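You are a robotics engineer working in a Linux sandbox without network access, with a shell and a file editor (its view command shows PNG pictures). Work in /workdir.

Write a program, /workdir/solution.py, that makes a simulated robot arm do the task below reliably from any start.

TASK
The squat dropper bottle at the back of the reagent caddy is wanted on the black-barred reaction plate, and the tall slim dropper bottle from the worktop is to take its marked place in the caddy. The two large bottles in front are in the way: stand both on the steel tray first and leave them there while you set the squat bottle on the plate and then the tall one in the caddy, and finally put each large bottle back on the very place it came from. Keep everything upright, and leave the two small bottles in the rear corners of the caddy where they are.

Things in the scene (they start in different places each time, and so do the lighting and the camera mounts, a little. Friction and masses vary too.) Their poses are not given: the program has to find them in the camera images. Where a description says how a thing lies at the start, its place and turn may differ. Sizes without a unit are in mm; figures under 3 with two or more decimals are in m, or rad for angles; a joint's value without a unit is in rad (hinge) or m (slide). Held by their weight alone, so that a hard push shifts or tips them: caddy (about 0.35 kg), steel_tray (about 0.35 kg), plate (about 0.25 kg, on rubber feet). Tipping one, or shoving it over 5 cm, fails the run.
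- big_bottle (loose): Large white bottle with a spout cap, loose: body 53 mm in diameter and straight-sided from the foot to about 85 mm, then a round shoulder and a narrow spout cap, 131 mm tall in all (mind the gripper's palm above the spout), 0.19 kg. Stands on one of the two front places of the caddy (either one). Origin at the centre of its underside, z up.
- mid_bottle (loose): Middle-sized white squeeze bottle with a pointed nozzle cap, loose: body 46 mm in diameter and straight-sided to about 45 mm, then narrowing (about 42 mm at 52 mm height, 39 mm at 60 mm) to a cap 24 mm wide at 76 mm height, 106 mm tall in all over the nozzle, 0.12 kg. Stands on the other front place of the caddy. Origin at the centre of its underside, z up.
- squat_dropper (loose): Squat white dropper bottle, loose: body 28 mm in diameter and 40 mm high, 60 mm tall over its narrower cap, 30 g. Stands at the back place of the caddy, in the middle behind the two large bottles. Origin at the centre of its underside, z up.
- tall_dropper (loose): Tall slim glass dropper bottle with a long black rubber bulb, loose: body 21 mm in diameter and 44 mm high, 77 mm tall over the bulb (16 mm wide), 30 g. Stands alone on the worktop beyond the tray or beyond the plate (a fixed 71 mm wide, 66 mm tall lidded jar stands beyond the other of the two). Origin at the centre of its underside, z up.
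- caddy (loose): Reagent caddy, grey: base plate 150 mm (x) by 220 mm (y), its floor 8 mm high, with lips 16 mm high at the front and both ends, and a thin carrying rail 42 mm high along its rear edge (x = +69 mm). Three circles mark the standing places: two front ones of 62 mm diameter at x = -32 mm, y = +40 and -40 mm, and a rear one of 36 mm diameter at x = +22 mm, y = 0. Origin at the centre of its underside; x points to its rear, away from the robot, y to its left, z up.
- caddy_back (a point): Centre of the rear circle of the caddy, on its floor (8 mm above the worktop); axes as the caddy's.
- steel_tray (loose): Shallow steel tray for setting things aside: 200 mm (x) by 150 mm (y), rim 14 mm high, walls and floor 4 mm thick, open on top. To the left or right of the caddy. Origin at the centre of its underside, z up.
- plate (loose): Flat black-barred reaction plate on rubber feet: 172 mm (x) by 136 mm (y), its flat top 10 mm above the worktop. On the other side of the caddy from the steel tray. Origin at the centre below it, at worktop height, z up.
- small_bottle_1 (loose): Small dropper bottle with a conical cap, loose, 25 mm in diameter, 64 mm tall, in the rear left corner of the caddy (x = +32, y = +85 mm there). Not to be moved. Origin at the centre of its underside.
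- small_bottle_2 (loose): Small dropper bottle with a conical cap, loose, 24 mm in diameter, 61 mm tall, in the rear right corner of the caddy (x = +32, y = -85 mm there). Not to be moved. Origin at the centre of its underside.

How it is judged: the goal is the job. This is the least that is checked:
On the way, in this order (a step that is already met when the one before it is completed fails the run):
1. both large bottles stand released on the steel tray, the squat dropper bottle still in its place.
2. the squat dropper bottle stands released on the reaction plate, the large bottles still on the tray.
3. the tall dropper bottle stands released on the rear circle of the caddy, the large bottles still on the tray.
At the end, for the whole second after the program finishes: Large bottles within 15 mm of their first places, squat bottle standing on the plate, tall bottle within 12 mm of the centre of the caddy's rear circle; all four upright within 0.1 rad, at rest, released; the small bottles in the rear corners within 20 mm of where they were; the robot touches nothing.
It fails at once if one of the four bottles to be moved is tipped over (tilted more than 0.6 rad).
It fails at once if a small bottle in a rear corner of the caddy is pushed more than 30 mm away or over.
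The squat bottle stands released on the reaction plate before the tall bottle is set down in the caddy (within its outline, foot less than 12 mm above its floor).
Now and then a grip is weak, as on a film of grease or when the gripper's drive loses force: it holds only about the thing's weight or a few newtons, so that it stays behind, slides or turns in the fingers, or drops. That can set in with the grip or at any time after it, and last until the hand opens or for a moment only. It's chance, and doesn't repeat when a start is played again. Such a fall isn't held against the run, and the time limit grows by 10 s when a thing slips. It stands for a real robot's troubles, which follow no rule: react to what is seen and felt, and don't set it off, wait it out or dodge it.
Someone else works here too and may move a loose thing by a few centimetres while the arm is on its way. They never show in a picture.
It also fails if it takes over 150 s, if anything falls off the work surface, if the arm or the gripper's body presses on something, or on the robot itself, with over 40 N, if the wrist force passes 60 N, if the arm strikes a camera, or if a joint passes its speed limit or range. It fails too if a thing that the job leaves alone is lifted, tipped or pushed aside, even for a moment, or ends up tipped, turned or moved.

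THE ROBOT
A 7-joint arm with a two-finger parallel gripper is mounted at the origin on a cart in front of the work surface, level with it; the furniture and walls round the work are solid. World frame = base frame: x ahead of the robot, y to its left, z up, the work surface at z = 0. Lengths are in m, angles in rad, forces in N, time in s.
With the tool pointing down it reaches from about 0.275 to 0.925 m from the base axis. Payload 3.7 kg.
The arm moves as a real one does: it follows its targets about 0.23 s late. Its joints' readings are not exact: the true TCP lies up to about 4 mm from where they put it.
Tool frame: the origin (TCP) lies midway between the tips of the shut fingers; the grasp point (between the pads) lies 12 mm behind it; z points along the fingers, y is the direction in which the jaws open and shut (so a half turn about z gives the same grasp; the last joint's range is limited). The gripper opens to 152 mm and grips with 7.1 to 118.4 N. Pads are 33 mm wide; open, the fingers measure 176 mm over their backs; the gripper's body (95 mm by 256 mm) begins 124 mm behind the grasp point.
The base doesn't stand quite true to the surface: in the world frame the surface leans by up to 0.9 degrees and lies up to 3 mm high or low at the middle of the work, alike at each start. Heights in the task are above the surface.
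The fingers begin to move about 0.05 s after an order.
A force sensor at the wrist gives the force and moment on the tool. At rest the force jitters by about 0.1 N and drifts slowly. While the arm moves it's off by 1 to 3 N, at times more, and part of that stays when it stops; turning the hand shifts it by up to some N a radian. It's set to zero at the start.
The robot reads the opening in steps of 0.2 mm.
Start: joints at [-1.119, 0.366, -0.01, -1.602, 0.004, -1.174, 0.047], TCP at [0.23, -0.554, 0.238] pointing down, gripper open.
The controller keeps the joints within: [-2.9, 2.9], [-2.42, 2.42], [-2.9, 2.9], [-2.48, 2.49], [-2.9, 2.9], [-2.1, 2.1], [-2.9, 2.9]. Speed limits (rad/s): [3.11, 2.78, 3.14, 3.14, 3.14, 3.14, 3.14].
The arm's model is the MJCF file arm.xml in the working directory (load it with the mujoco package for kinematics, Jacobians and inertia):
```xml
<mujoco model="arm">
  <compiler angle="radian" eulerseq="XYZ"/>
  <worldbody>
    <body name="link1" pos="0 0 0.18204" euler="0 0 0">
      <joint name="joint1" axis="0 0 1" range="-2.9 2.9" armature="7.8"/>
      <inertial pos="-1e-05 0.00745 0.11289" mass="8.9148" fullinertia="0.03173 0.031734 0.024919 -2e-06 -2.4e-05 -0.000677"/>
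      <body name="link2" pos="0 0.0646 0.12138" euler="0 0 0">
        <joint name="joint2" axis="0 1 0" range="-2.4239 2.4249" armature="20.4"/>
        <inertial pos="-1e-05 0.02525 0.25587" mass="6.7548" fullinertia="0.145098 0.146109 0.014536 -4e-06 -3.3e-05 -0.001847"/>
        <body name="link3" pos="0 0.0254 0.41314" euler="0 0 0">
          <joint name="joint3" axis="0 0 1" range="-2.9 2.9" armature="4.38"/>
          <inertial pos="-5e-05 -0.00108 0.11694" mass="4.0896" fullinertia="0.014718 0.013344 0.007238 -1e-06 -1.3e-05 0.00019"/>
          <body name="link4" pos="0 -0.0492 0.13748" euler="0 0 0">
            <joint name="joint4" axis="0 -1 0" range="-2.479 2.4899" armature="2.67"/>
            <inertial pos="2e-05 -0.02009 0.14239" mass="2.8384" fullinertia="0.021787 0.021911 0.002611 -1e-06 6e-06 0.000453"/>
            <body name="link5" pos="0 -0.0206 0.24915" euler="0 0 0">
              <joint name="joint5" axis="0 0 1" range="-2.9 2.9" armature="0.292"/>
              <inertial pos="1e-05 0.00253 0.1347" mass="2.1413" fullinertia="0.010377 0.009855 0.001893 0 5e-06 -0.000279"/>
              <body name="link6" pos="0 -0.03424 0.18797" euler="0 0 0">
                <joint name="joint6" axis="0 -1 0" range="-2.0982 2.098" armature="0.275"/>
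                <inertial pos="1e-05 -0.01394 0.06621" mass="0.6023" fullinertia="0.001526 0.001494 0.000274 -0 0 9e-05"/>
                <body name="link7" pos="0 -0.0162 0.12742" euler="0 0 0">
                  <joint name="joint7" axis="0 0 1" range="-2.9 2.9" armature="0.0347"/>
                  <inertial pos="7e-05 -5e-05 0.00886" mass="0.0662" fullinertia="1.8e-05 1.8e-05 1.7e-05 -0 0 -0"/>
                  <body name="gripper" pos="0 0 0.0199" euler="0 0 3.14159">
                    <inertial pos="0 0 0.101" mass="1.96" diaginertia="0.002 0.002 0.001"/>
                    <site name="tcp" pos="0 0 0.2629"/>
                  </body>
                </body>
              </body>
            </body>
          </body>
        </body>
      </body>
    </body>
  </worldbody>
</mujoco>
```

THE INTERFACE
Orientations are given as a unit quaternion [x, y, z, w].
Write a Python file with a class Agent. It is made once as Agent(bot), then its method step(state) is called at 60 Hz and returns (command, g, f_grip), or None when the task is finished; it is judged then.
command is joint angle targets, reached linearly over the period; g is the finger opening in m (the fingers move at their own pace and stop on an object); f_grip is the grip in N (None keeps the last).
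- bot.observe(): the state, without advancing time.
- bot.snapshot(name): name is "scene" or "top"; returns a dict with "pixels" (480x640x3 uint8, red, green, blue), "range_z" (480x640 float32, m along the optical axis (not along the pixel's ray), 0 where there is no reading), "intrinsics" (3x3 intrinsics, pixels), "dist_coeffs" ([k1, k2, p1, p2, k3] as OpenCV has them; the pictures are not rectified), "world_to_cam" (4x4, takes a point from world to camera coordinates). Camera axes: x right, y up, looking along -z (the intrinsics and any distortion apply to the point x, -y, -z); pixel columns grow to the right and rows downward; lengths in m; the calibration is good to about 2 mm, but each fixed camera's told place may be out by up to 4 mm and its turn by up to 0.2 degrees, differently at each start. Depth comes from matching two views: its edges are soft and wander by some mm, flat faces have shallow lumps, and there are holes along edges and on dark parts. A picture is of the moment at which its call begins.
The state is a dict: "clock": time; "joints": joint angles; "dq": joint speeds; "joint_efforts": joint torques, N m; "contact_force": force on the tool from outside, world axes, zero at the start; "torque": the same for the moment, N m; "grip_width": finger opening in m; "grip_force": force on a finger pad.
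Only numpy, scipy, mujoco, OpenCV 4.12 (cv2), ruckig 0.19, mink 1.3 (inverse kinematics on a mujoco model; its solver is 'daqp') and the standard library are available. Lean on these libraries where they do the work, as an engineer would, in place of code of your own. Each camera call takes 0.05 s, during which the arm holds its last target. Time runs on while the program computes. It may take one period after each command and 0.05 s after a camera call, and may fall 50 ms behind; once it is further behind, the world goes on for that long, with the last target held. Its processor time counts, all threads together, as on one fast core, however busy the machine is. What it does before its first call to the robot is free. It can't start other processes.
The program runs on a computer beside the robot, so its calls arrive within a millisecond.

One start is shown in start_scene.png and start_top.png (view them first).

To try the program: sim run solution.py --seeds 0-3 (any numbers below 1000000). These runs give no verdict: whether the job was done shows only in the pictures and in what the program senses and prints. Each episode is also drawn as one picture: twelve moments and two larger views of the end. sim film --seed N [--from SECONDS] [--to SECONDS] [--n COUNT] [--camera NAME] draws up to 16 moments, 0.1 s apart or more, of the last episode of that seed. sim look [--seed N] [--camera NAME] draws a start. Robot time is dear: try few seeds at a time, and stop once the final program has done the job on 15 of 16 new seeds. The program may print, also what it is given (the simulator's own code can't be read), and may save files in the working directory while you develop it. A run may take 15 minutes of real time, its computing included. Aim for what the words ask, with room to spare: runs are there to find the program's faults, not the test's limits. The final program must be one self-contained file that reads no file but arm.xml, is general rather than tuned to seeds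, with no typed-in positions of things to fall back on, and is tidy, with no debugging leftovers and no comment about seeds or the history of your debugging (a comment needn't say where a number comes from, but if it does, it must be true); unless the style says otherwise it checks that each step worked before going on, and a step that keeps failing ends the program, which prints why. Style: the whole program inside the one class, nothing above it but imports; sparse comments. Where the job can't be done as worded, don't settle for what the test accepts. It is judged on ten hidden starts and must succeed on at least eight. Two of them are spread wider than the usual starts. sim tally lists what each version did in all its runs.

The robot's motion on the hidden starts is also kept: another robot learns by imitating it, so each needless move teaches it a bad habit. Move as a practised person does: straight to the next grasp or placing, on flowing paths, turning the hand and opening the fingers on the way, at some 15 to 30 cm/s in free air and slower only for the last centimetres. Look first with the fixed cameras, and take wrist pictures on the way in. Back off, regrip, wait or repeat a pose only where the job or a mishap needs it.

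```bash
cd /workdir; ls -la; sim --help; nproc; python -V
```

View /workdir/start_scene.png

View /workdir/start_top.png

```text
total 880
drwxr-xr-x  3 agent agent   4096 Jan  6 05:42 .
drwxr-xr-x 23 root  root    4096 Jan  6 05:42 ..
-rw-r--r--  1 agent agent   2421 Jan  1  1970 arm.xml
drwxr-xr-x  2 agent agent   4096 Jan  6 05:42 pics
-rw-r--r--  1 agent agent 481947 Jan  1  1970 start_scene.png
-rw-r--r--  1 agent agent 401091 Jan  1  1970 start_top.png
usage: sim [-h] {run,look,film,tally} ...

positional arguments:
  {run,look,film,tally}

options:
  -h, --help            show this help message and exit
4
Python 3.13.15
```

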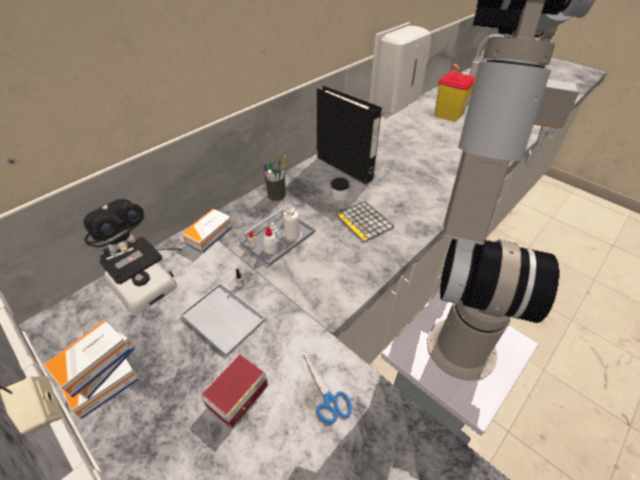

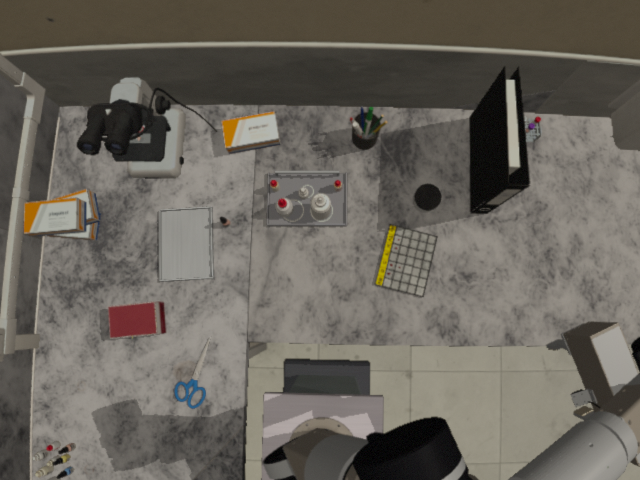

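```bash
cd /workdir; for c in run look film tally; do sim $c --help; done; ls pics
mkdir -p data
cat > cap.py <<'E'
import numpy as np, pickle, time, os
class Agent:
    def __init__(s,bot):
        s.bot=bot
    def step(s,st):
        d={'st':st}
        for n in ('top','scene','top','scene'):
            d.setdefault(n,[]).append(s.bot.snapshot(n))
        k=len(os.listdir('/workdir/data'))
        pickle.dump(d,open('/workdir/data/c%d_%d.pkl'%(time.time()*1000,os.getpid()),'wb'))
        print(st)
        for n in ('top','scene'):
            print({k:v for k,v in d[n][0].items() if k not in('pixels','range_z')})
        return None
E
sim run cap.py --seeds 0; ls data pics
```

```text
usage: sim run [-h] [--seeds SEEDS] [--film] program

positional arguments:
  program

options:
  -h, --help     show this help message and exit
  --seeds SEEDS
  --film
usage: sim look [-h] [--seed SEED] [--camera CAMERA]

options:
  -h, --help       show this help message and exit
  --seed SEED
  --camera CAMERA
usage: sim film [-h] [--seed SEED] [--from START] [--to STOP] [--n N]
                [--camera CAMERA]

options:
  -h, --help       show this help message and exit
  --seed SEED
  --from START
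  --to STOP
  --n N
  --camera CAMERA
usage: sim tally [-h] [program]

positional arguments:
  program

options:
  -h, --help  show this help message and exit
seed 0: ran (1.5 s)
  peaks (forces smoothed over 0.04 s; joint_speed as a share of its limit): {'wrist_N': 0.04, 'joint_speed': 0.0}
  printed:
    {'clock': 0.0, 'joints': array([-1.11920953,  0.36684846, -0.00999364, -1.60257426,  0.00402912,
           -1.17372063,  0.0468156 ]), 'dq': array([-0.00245522, -0.00093708, -0.00197633,  0.00017357,  0.00083528,
            0.00381086,  0.00054658]), 'joint_efforts': array([ 2.02342831e-02, -4.93130413e+01, -2.29184213e+00,  2.13196976e+01,
           -1.13233086e+00, -1.60073707e-03,  1.97348287e-02]), 'contact_force': array([0., 0., 0.]), 'torque': array([-0.00447118, -0.00289213, -0.00672537]), 'grip_force': 0.0, 'grip_width': 0.15248099999999998}
    {'intrinsics': array([[501.24269348,   0.        , 328.40841789],
           [  0.        , 501.24269348, 229.22834947],
           [  0.        ,   0.        ,   1.        ]]), 'dist_coeffs': array([-0.14227469,  0.        ,  0.        ,  0.        ,  0.        ]), 'world_to_cam': array([[ 0.00403094, -0.99999091, -0.00138852,  0.01089417],
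           [ 0.98664523,  0.00375104,  0.16284081, -0.58231527],
           [-0.16283412, -0.00202638,  0.98665138, -1.26065913],
           [ 0.        ,  0.        ,  0.        ,  1.        ]])}
    {'intrinsics': array([[383.88155099,   0.        , 315.03503762],
           [  0.        , 383.88155099, 236.77414186],
           [  0.        ,   0.        ,   1.        ]]), 'dist_coeffs': array([-0.03440054,  0.        ,  0.        ,  0.        ,  0.        ]), 'world_to_cam': array([[-0.72778699, -0.68552919, -0.01938599,  0.39045155],
           [ 0.46565214, -0.51471375,  0.71988738, -0.29259809],
           [-0.50348205,  0.51489754,  0.69382011, -1.03491703],
           [ 0.        ,  0.        ,  0.        ,  1.        ]])}
1 run
data:
c1799214147794_893.pkl

pics:
```

```bash
cd /workdir; sim run cap.py --seeds 1-9 | grep -E "^seed"; ls data pics; sim look --seed 1; sim look --seed 1 --camera foo; ls -R . | head -50
```

```text
seed 1: ran (1.5 s)
seed 2: ran (1.5 s)
seed 3: ran (1.5 s)
seed 4: ran (1.5 s)
seed 5: ran (1.5 s)
seed 6: ran (1.5 s)
seed 7: ran (1.5 s)
seed 8: ran (1.5 s)
seed 9: ran (1.5 s)
data:
c1799214147794_893.pkl
c1799214158726_925.pkl
c1799214158845_921.pkl
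c1799214160700_927.pkl
c1799214161684_926.pkl
c1799214166873_959.pkl
c1799214166977_956.pkl
c1799214169175_962.pkl
c1799214172319_975.pkl
c1799214175479_988.pkl

pics:
picture: /workdir/pics/look_1.png
.:
arm.xml
cap.py
data
pics
start_scene.png
start_top.png

./data:
c1799214147794_893.pkl
c1799214158726_925.pkl
c1799214158845_921.pkl
c1799214160700_927.pkl
c1799214161684_926.pkl
c1799214166873_959.pkl
c1799214166977_956.pkl
c1799214169175_962.pkl
c1799214172319_975.pkl
c1799214175479_988.pkl

./pics:
look_1.png
refused: cameras: scene, top
```

```bash
cd /workdir; cat > v.py <<'E'
import numpy as np, cv2, pickle, glob
def cloud(s):
    h,w=s['range_z'].shape
    uv=np.stack(np.meshgrid(np.arange(w),np.arange(h)),-1).reshape(-1,1,2).astype(np.float64)
    n=cv2.undistortPointsIter(uv,s['intrinsics'],s['dist_coeffs'],None,None,(3,20,1e-9)).reshape(h,w,2)
    d=s['range_z']
    P=np.stack([n[...,0]*d,-n[...,1]*d,-d],-1)
    T=np.linalg.inv(s['world_to_cam'])
    return P@T[:3,:3].T+T[:3,3]
def proj(s,P):
    T=s['world_to_cam'];c=P@T[:3,:3].T+T[:3,3]
    x=c[...,0]/-c[...,2];y=c[...,1]/c[...,2]
    f=1+s['dist_coeffs'][0]*(x*x+y*y);K=s['intrinsics']
    return np.stack([K[0,0]*x*f+K[0,2],K[1,1]*y*f+K[1,2]],-1)
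files=sorted(glob.glob('data/c*.pkl'))
D=[pickle.load(open(f,'rb')) for f in files]
if __name__=='__main__':
    ims=[]
    for d in D:
        s=d['top'][0]
        ims.append(cv2.resize(s['pixels'][90:340,110:510,::-1],None,fx=1.6,fy=1.6,interpolation=cv2.INTER_CUBIC))
    cv2.imwrite('pics/a.png',np.vstack([np.hstack(ims[i*3:i*3+3]) for i in range(3)]))
    for n,(a,b,c,e) in (('top',(140,310,140,460)),('scene',(160,370,160,420))):
        s=D[0][n][0];P=cloud(s)
        print(np.linalg.inv(s['world_to_cam'])[:3,3])
        z=P[...,2];zz=cv2.applyColorMap(np.clip((z+.015)/.1*255,0,255).astype(np.uint8),cv2.COLORMAP_TURBO);zz[s['range_z']==0]=0
        cv2.imwrite('pics/%s.png'%n,cv2.resize(np.vstack([s['pixels'][a:b,c:e,::-1],zz[a:b,c:e]]),None,fx=4,fy=4,interpolation=cv2.INTER_NEAREST))
E
python v.py
```

View /workdir/pics/a.png

View /workdir/pics/top.png

View /workdir/pics/scene.png

```text
[0.36921635 0.01052379 1.33867089]
[-0.10064766  0.64993791  0.93625322]
```

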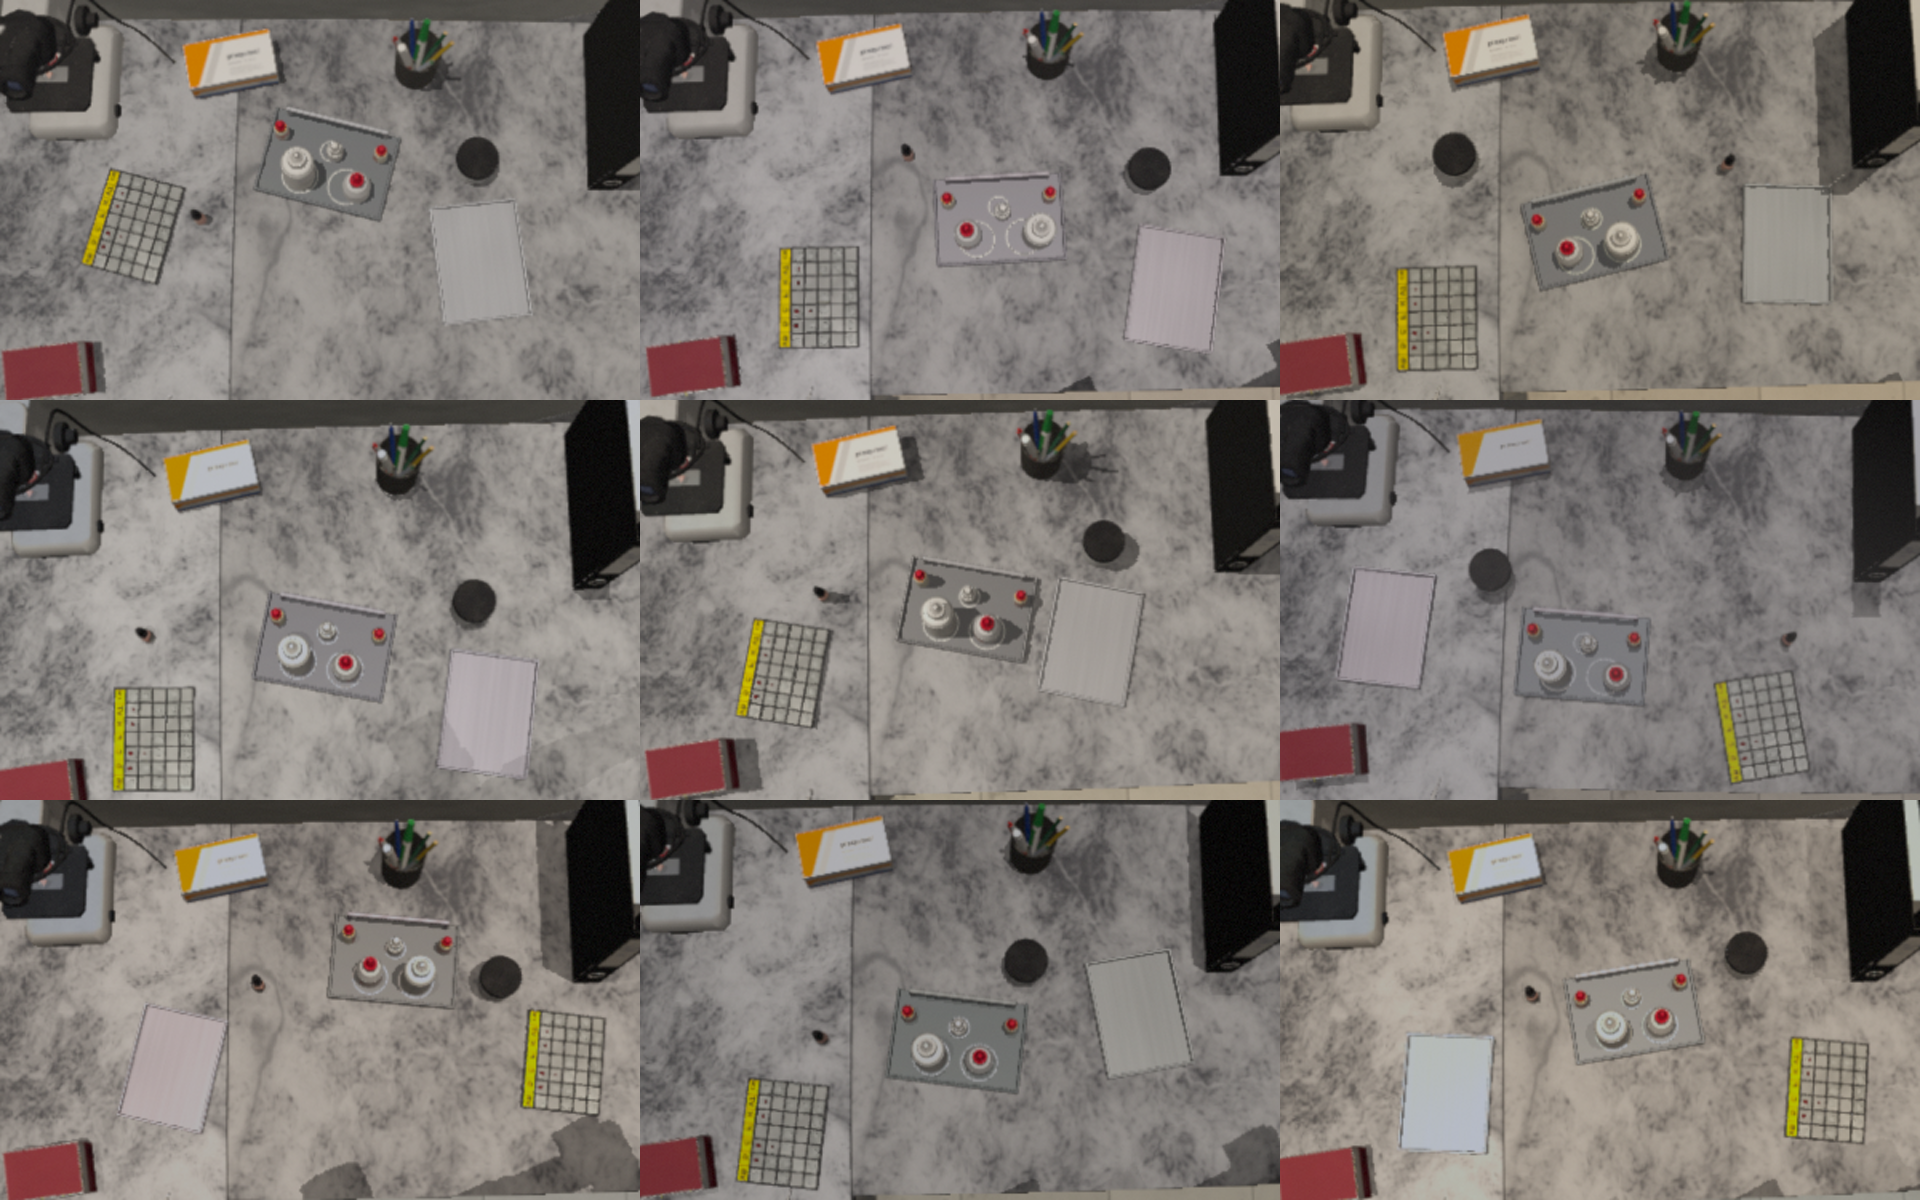

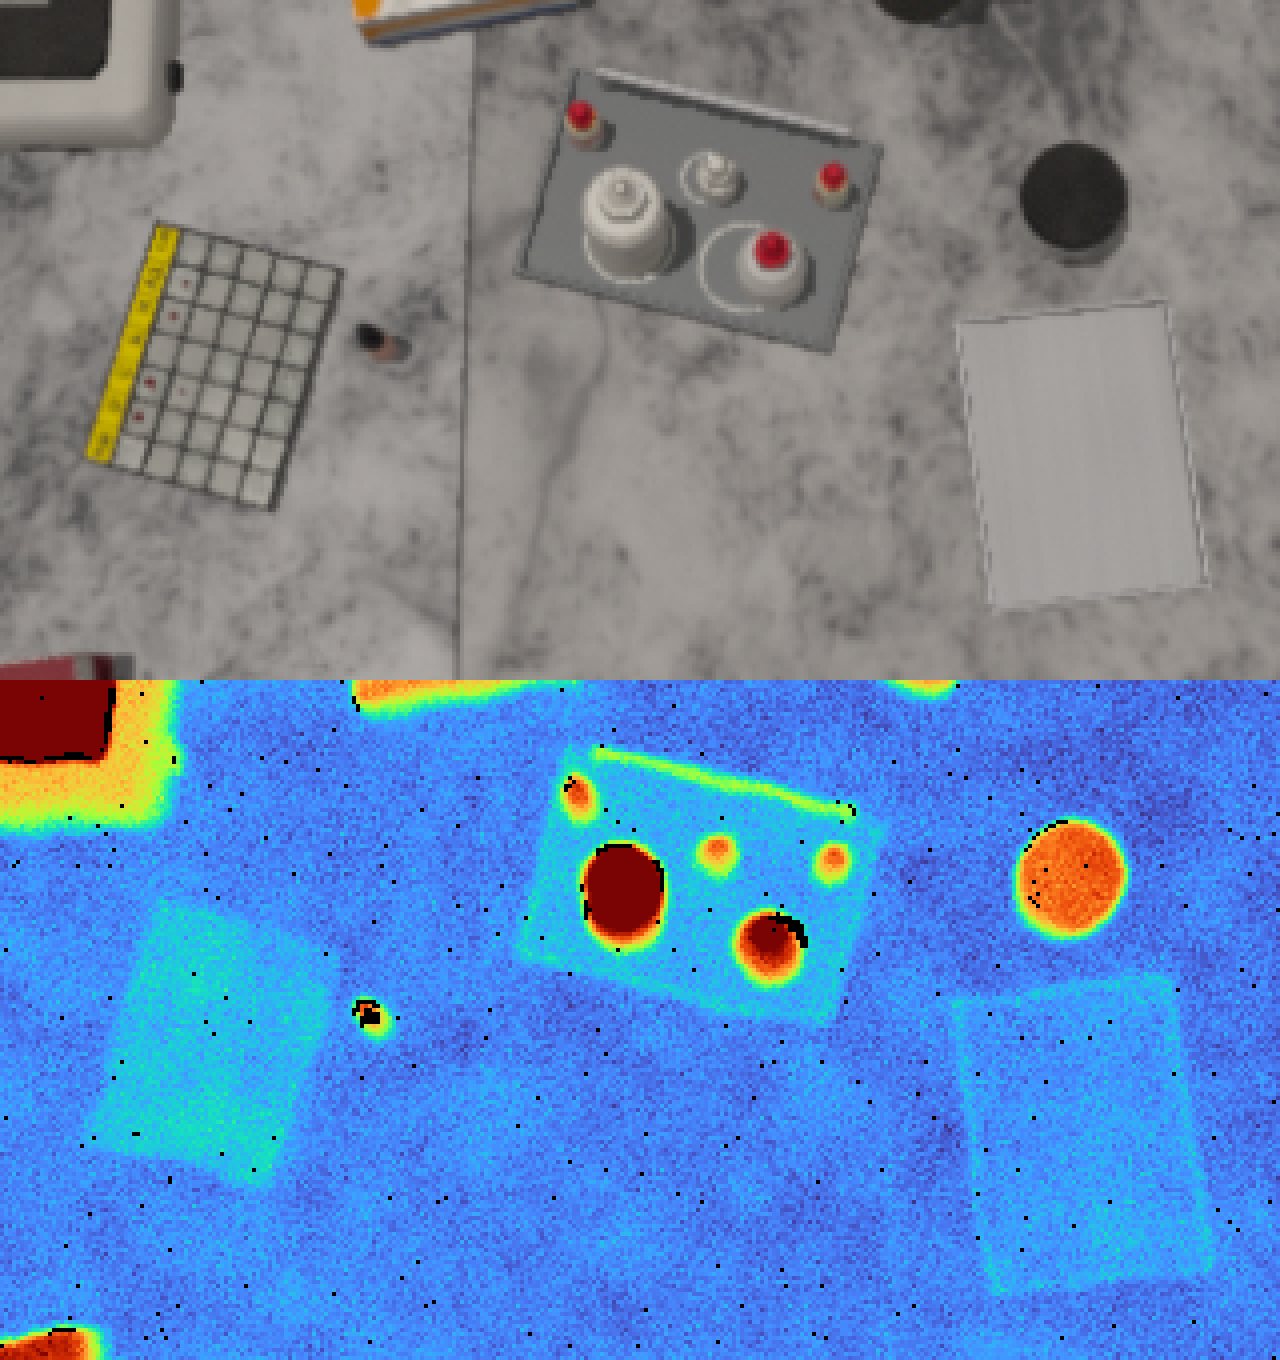

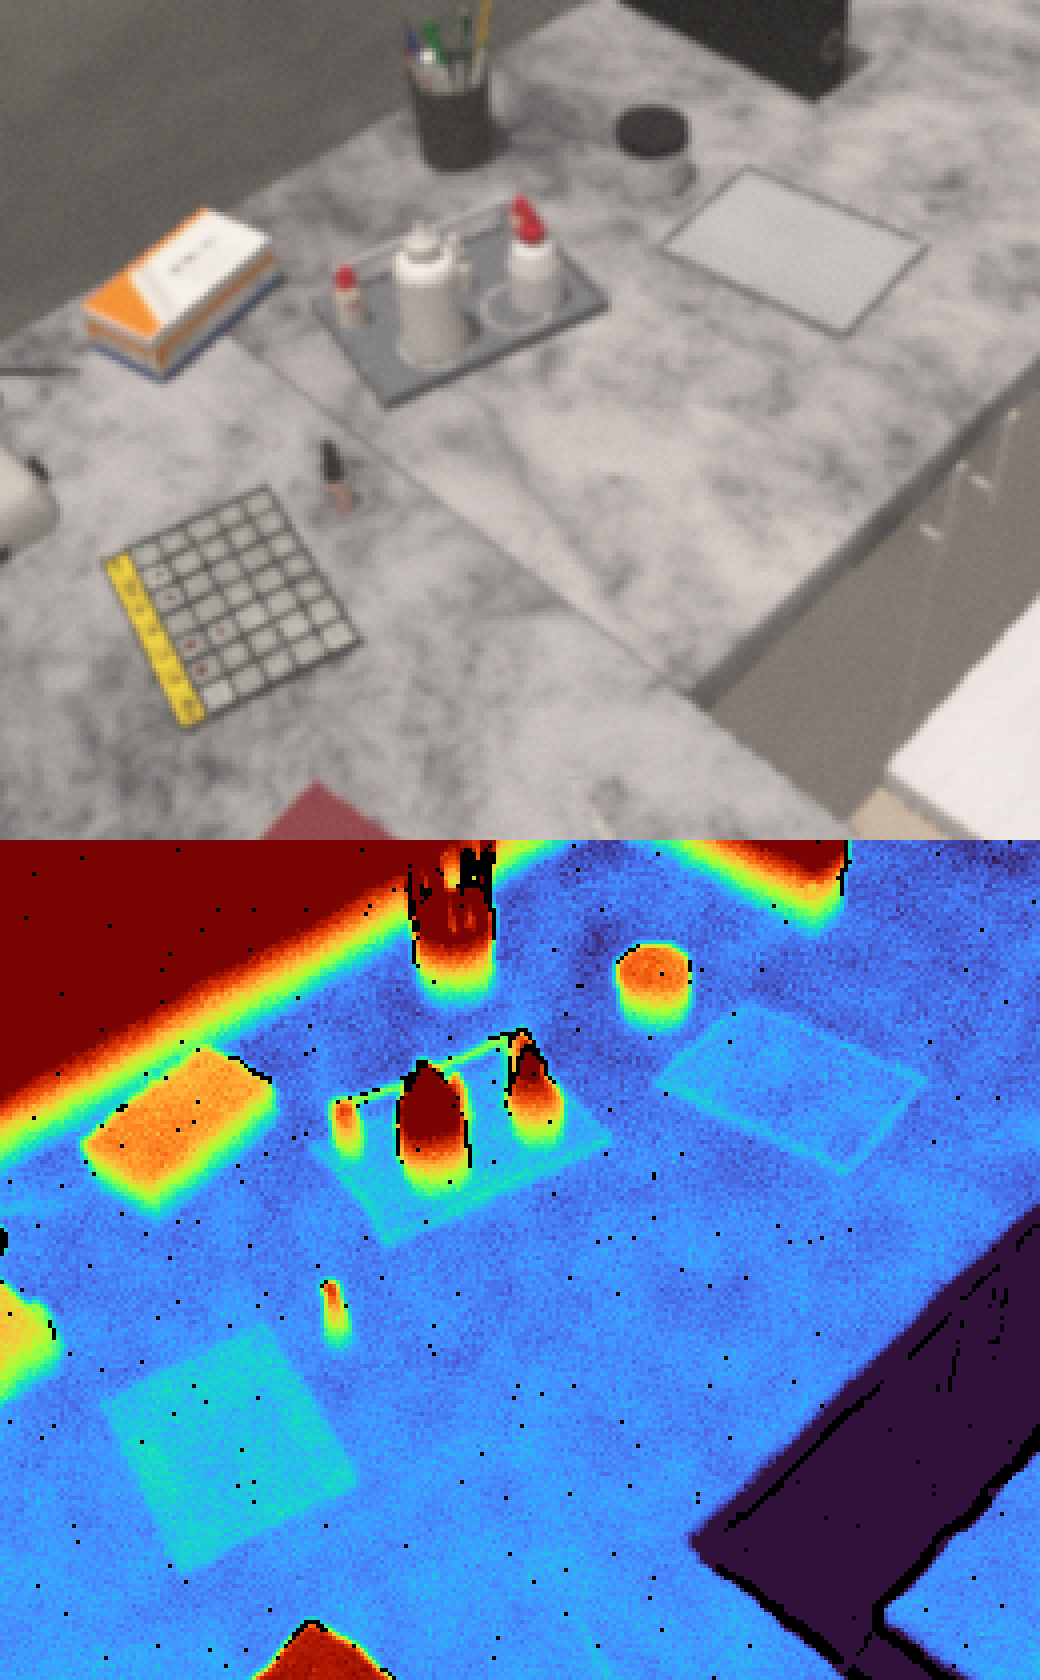

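```bash
cd /workdir; cat > probe.py <<'E'
import numpy as np, pickle, time, mujoco, mink
class Agent:
    def __init__(s,bot):
        s.bot=bot
        s.m=mujoco.MjModel.from_xml_path('arm.xml'); s.c=mink.Configuration(s.m)
        s.t=mink.FrameTask('tcp','site',1,1); s.p=mink.PostureTask(s.m,cost=[0,0,.02,0,0,0,0])
        s.p.set_target(np.zeros(7)); s.gen=s.run(); s.log=[]; s.snaps=[]
    def step(s,st):
        s.st=st; r=next(s.gen,None)
        if r: s.log.append((st,r))
        return r
    def go(s,b,T,g):
        a=s.x.copy();b=np.array(b)
        for u in list(np.linspace(0,1,int(T*60)))+[1]*40:
            s.x=a+(b-a)*(10*u**3-15*u**4+6*u**5)
            R=mink.SO3.from_z_radians(s.x[3])@mink.SO3.from_x_radians(np.pi)
            s.t.set_target(mink.SE3.from_rotation_and_translation(R,s.x[:3]))
            for i in range(2): s.c.integrate_inplace(mink.solve_ik(s.c,[s.t,s.p],1/60,'daqp',damping=1e-6),1/60)
            yield s.c.q.copy(),g,30
        t=time.process_time()
        s.snaps.append((s.st,s.x,s.bot.snapshot('top'),s.bot.snapshot('scene')))
        print(s.st['clock'],s.bot.observe()['clock'],s.c.q.round(2),time.process_time()-t)
    def run(s):
        s.c.update(s.st['joints']);T=s.c.get_transform_frame_to_world('tcp','site');R=T.rotation().as_matrix();print(R)
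        s.x=np.r_[T.translation(),np.arctan2(R[1,0],R[0,0])];print(s.x)
        y=np.pi/2*np.sign(s.x[3])
        yield from s.go([.45,-.25,.2,y],2,.15)
        yield from s.go([.42,0,.05,y],2,.08)
        yield from s.go([.42,0,.05,y+.8],1,.03)
        yield from s.go([.6,0,.2,y],1.5,.0)
        yield from s.go([.5,.35,.15,y],2,.08)
        pickle.dump((s.log,s.snaps),open('/workdir/data/probe.pkl','wb'))
E
sim run probe.py --seeds 0; ls pics
cat > p2.py <<'E'
from v import *
log,sn=pickle.load(open('data/probe.pkl','rb'))
cv2.imwrite('pics/a.png',np.hstack([np.vstack([x[k]['pixels'][60:400,:560,::-1] for x in sn]) for k in (2,3)]))
o=[]
for x in sn[:3]:
    s=x[3];u,v=proj(s,x[1][:3]+[0,0,.1]).astype(int)
    P=cloud(s);zz=cv2.applyColorMap(np.clip((P[...,2])/.4*255,0,255).astype(np.uint8),cv2.COLORMAP_TURBO);zz[s['range_z']==0]=0
    o.append(cv2.resize(np.vstack([i[v-70:v+50,u-60:u+60] for i in (s['pixels'][...,::-1],zz)]),None,fx=5,fy=5,interpolation=cv2.INTER_CUBIC))
cv2.imwrite('pics/b.png',np.hstack(o))
t=np.array([l[0]['clock'] for l in log]);q=np.array([l[0]['joints'] for l in log]);c=np.array([l[1][0] for l in log])
from scipy.optimize import least_squares
from scipy.signal import lsim
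tt=np.arange(0,t[-1],.002)
for j in (0,1,3,6):
    def f(p):
        u=np.interp(tt-p[2],t+1/60,c[:,j])-c[0,j]
        y=lsim(([p[0]**2],[1,2*p[1]*p[0],p[0]**2]),u,tt)[1]
        return np.interp(t,tt,y)+c[0,j]-q[:,j]
    r=least_squares(f,[12,1,.05]);print(j,r.x,np.abs(r.fun).max())
for l in log[::12]:print(round(l[0]['clock'],2),l[0]['contact_force'].round(2),round(l[0]['grip_width'],4),round(l[0]['grip_force'],2),l[1][1])
E
python p2.py
```

View /workdir/pics/a.png

View /workdir/pics/b.png

```text
seed 0: ran (13.63 s)
  peaks (forces smoothed over 0.04 s; joint_speed as a share of its limit): {'wrist_N': 1.9, 'joint_speed': 0.43}
  printed:
    [[ 3.83775040e-01 -9.23426462e-01 -5.36675822e-04]
     [-9.23425341e-01 -3.83775411e-01  1.43992563e-03]
     [-1.53562841e-03 -5.70274631e-05 -9.99998819e-01]]
    [ 0.2301011  -0.55357056  0.23776569 -1.17691492]
    2.6667 2.7667 [-0.45  0.26  0.   -1.86  0.   -1.03  1.12] 0.022812127999999987
    5.4333 5.5333 [ 0.07  0.33  0.   -2.23  0.   -0.59  1.64] 0.017189265999999925
    7.2 7.3 [ 0.07  0.33 -0.   -2.23 -0.   -0.59  0.84] 0.01457668599999995
    9.4667 9.5667 [ 0.05  0.39  0.   -1.66  0.   -1.09  1.62] 0.01506613499999998
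    12.2333 12.3333 [ 0.66  0.46 -0.   -1.69  0.   -1.    2.23] 0.014213244999999874
seed 0 drawn, picture: /workdir/pics/film_11_0.png
1 run
a.png
film_11_0.png
look_1.png
scene.png
top.png
0 [81.14549982  4.58442906  0.11447643] 0.009887440086506577
1 [ 5.56061772  0.72786265 -0.0163878 ] 0.007763088079628777
3 [1.30957113e+02 7.92876315e+00 1.09359459e-01] 0.008283682529193648
6 [12.12143108  1.06715119  0.04599298] 0.003847239589606498
0.0 [0. 0. 0.] 0.1525 0.0 0.15
0.2 [-0.87  0.43 -0.17] 0.1501 0.0 0.15
0.4 [ 0.7   0.13 -0.09] 0.1499 0.0 0.15
0.6 [-1.57 -1.12 -0.04] 0.1499 0.0 0.15
0.8 [-1.28 -0.54 -0.81] 0.1499 0.0 0.15
1.0 [-0.23 -0.3  -1.03] 0.1499 0.0 0.15
1.2 [ 1.32  1.04 -0.73] 0.1499 0.0 0.15
1.4 [ 0.54  2.13 -0.72] 0.1499 0.0 0.15
1.6 [ 1.02  1.7  -0.14] 0.1499 0.0 0.15
1.8 [ 0.42  0.94 -0.61] 0.1499 0.0 0.15
2.0 [0.85 0.26 0.32] 0.1499 0.0 0.15
2.2 [ 0.1   0.03 -0.27] 0.1499 0.0 0.15
2.4 [ 0.31 -0.03 -0.64] 0.1499 0.0 0.15
2.6 [ 0.6  -0.21 -0.23] 0.1499 0.0 0.15
2.9 [ 0.79 -0.38 -0.36] 0.1393 0.0 0.08
3.1 [ 0.88 -0.04 -0.21] 0.0957 0.0 0.08
3.3 [ 0.53 -1.16 -0.13] 0.0803 0.0 0.08
3.5 [ 1.22 -0.42 -0.96] 0.08 0.0 0.08
3.7 [ 0.6  -1.31  0.75] 0.08 0.0 0.08
3.9 [ 0.78 -0.99 -1.53] 0.08 0.0 0.08
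4.1 [ 0.97 -0.9   0.14] 0.08 0.0 0.08
4.3 [ 0.93 -0.15 -0.19] 0.08 0.0 0.08
4.5 [ 0.5   0.37 -1.07] 0.08 0.0 0.08
4.7 [ 0.22 -0.11 -0.13] 0.08 0.0 0.08
4.9 [ 0.61 -0.04 -0.35] 0.08 0.0 0.08
5.1 [ 0.28 -0.23 -0.4 ] 0.08 0.0 0.08
5.3 [ 0.51 -0.27 -0.22] 0.08 0.0 0.08
5.6 [ 0.28 -0.55 -0.29] 0.0792 0.0 0.03
5.8 [ 0.54 -0.3  -0.34] 0.0407 0.0 0.03
6.0 [1.22 0.57 0.31] 0.0302 0.0 0.03
6.2 [-0.01 -0.15  0.32] 0.0301 0.0 0.03
6.4 [-0.74  0.03 -0.56] 0.0301 0.0 0.03
6.6 [-0.94 -0.35 -0.08] 0.0301 0.0 0.03
6.8 [-1.23  0.14 -0.14] 0.0301 0.0 0.03
7.0 [-1.13  0.46 -0.1 ] 0.0301 0.0 0.03
7.2 [-1.08  0.41 -0.2 ] 0.0301 0.0 0.0
7.5 [-0.98  0.11 -0.11] 0.0064 0.0 0.0
7.7 [-2.77  0.37 -1.54] 0.0005 0.0 0.0
7.9 [-1.41  1.27 -0.03] 0.0005 0.0 0.0
8.1 [-0.99  0.17 -0.32] 0.0005 0.0 0.0
8.3 [ 0.8  -0.38  0.03] 0.0005 0.0 0.0
8.5 [0.63 0.37 0.31] 0.0005 0.0 0.0
8.7 [ 1.   -0.93  0.98] 0.0005 0.0 0.0
8.9 [ 0.77 -0.49 -0.18] 0.0005 0.0 0.0
9.1 [ 0.11  0.17 -0.27] 0.0005 0.0 0.0
9.3 [ 0.48 -0.27 -0.01] 0.0005 0.0 0.0
9.6 [ 0.58 -0.15 -0.08] 0.0005 0.0 0.08
9.8 [ 0.5 -0.1 -0.1] 0.0323 0.0 0.08
10.0 [ 0.45 -0.92 -0.45] 0.0749 0.0 0.08
10.2 [ 0.5  -0.5  -1.27] 0.08 0.0 0.08
10.4 [ 0.22 -0.36  0.68] 0.08 0.0 0.08
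10.6 [ 1.42 -1.63  0.05] 0.08 0.0 0.08
10.8 [-0.9  -2.17  0.02] 0.08 0.0 0.08
11.0 [ 0.9   0.06 -0.48] 0.08 0.0 0.08
11.2 [-1.05  1.75 -1.21] 0.08 0.0 0.08
11.4 [ 0.25  0.06 -0.78] 0.08 0.0 0.08
11.6 [-0.06  0.46  0.01] 0.08 0.0 0.08
11.8 [ 0.82 -0.06 -0.1 ] 0.08 0.0 0.08
12.0 [ 0.94 -0.34 -0.37] 0.08 0.0 0.08
12.2 [ 0.89 -0.29 -0.18] 0.08 0.0 0.08
```

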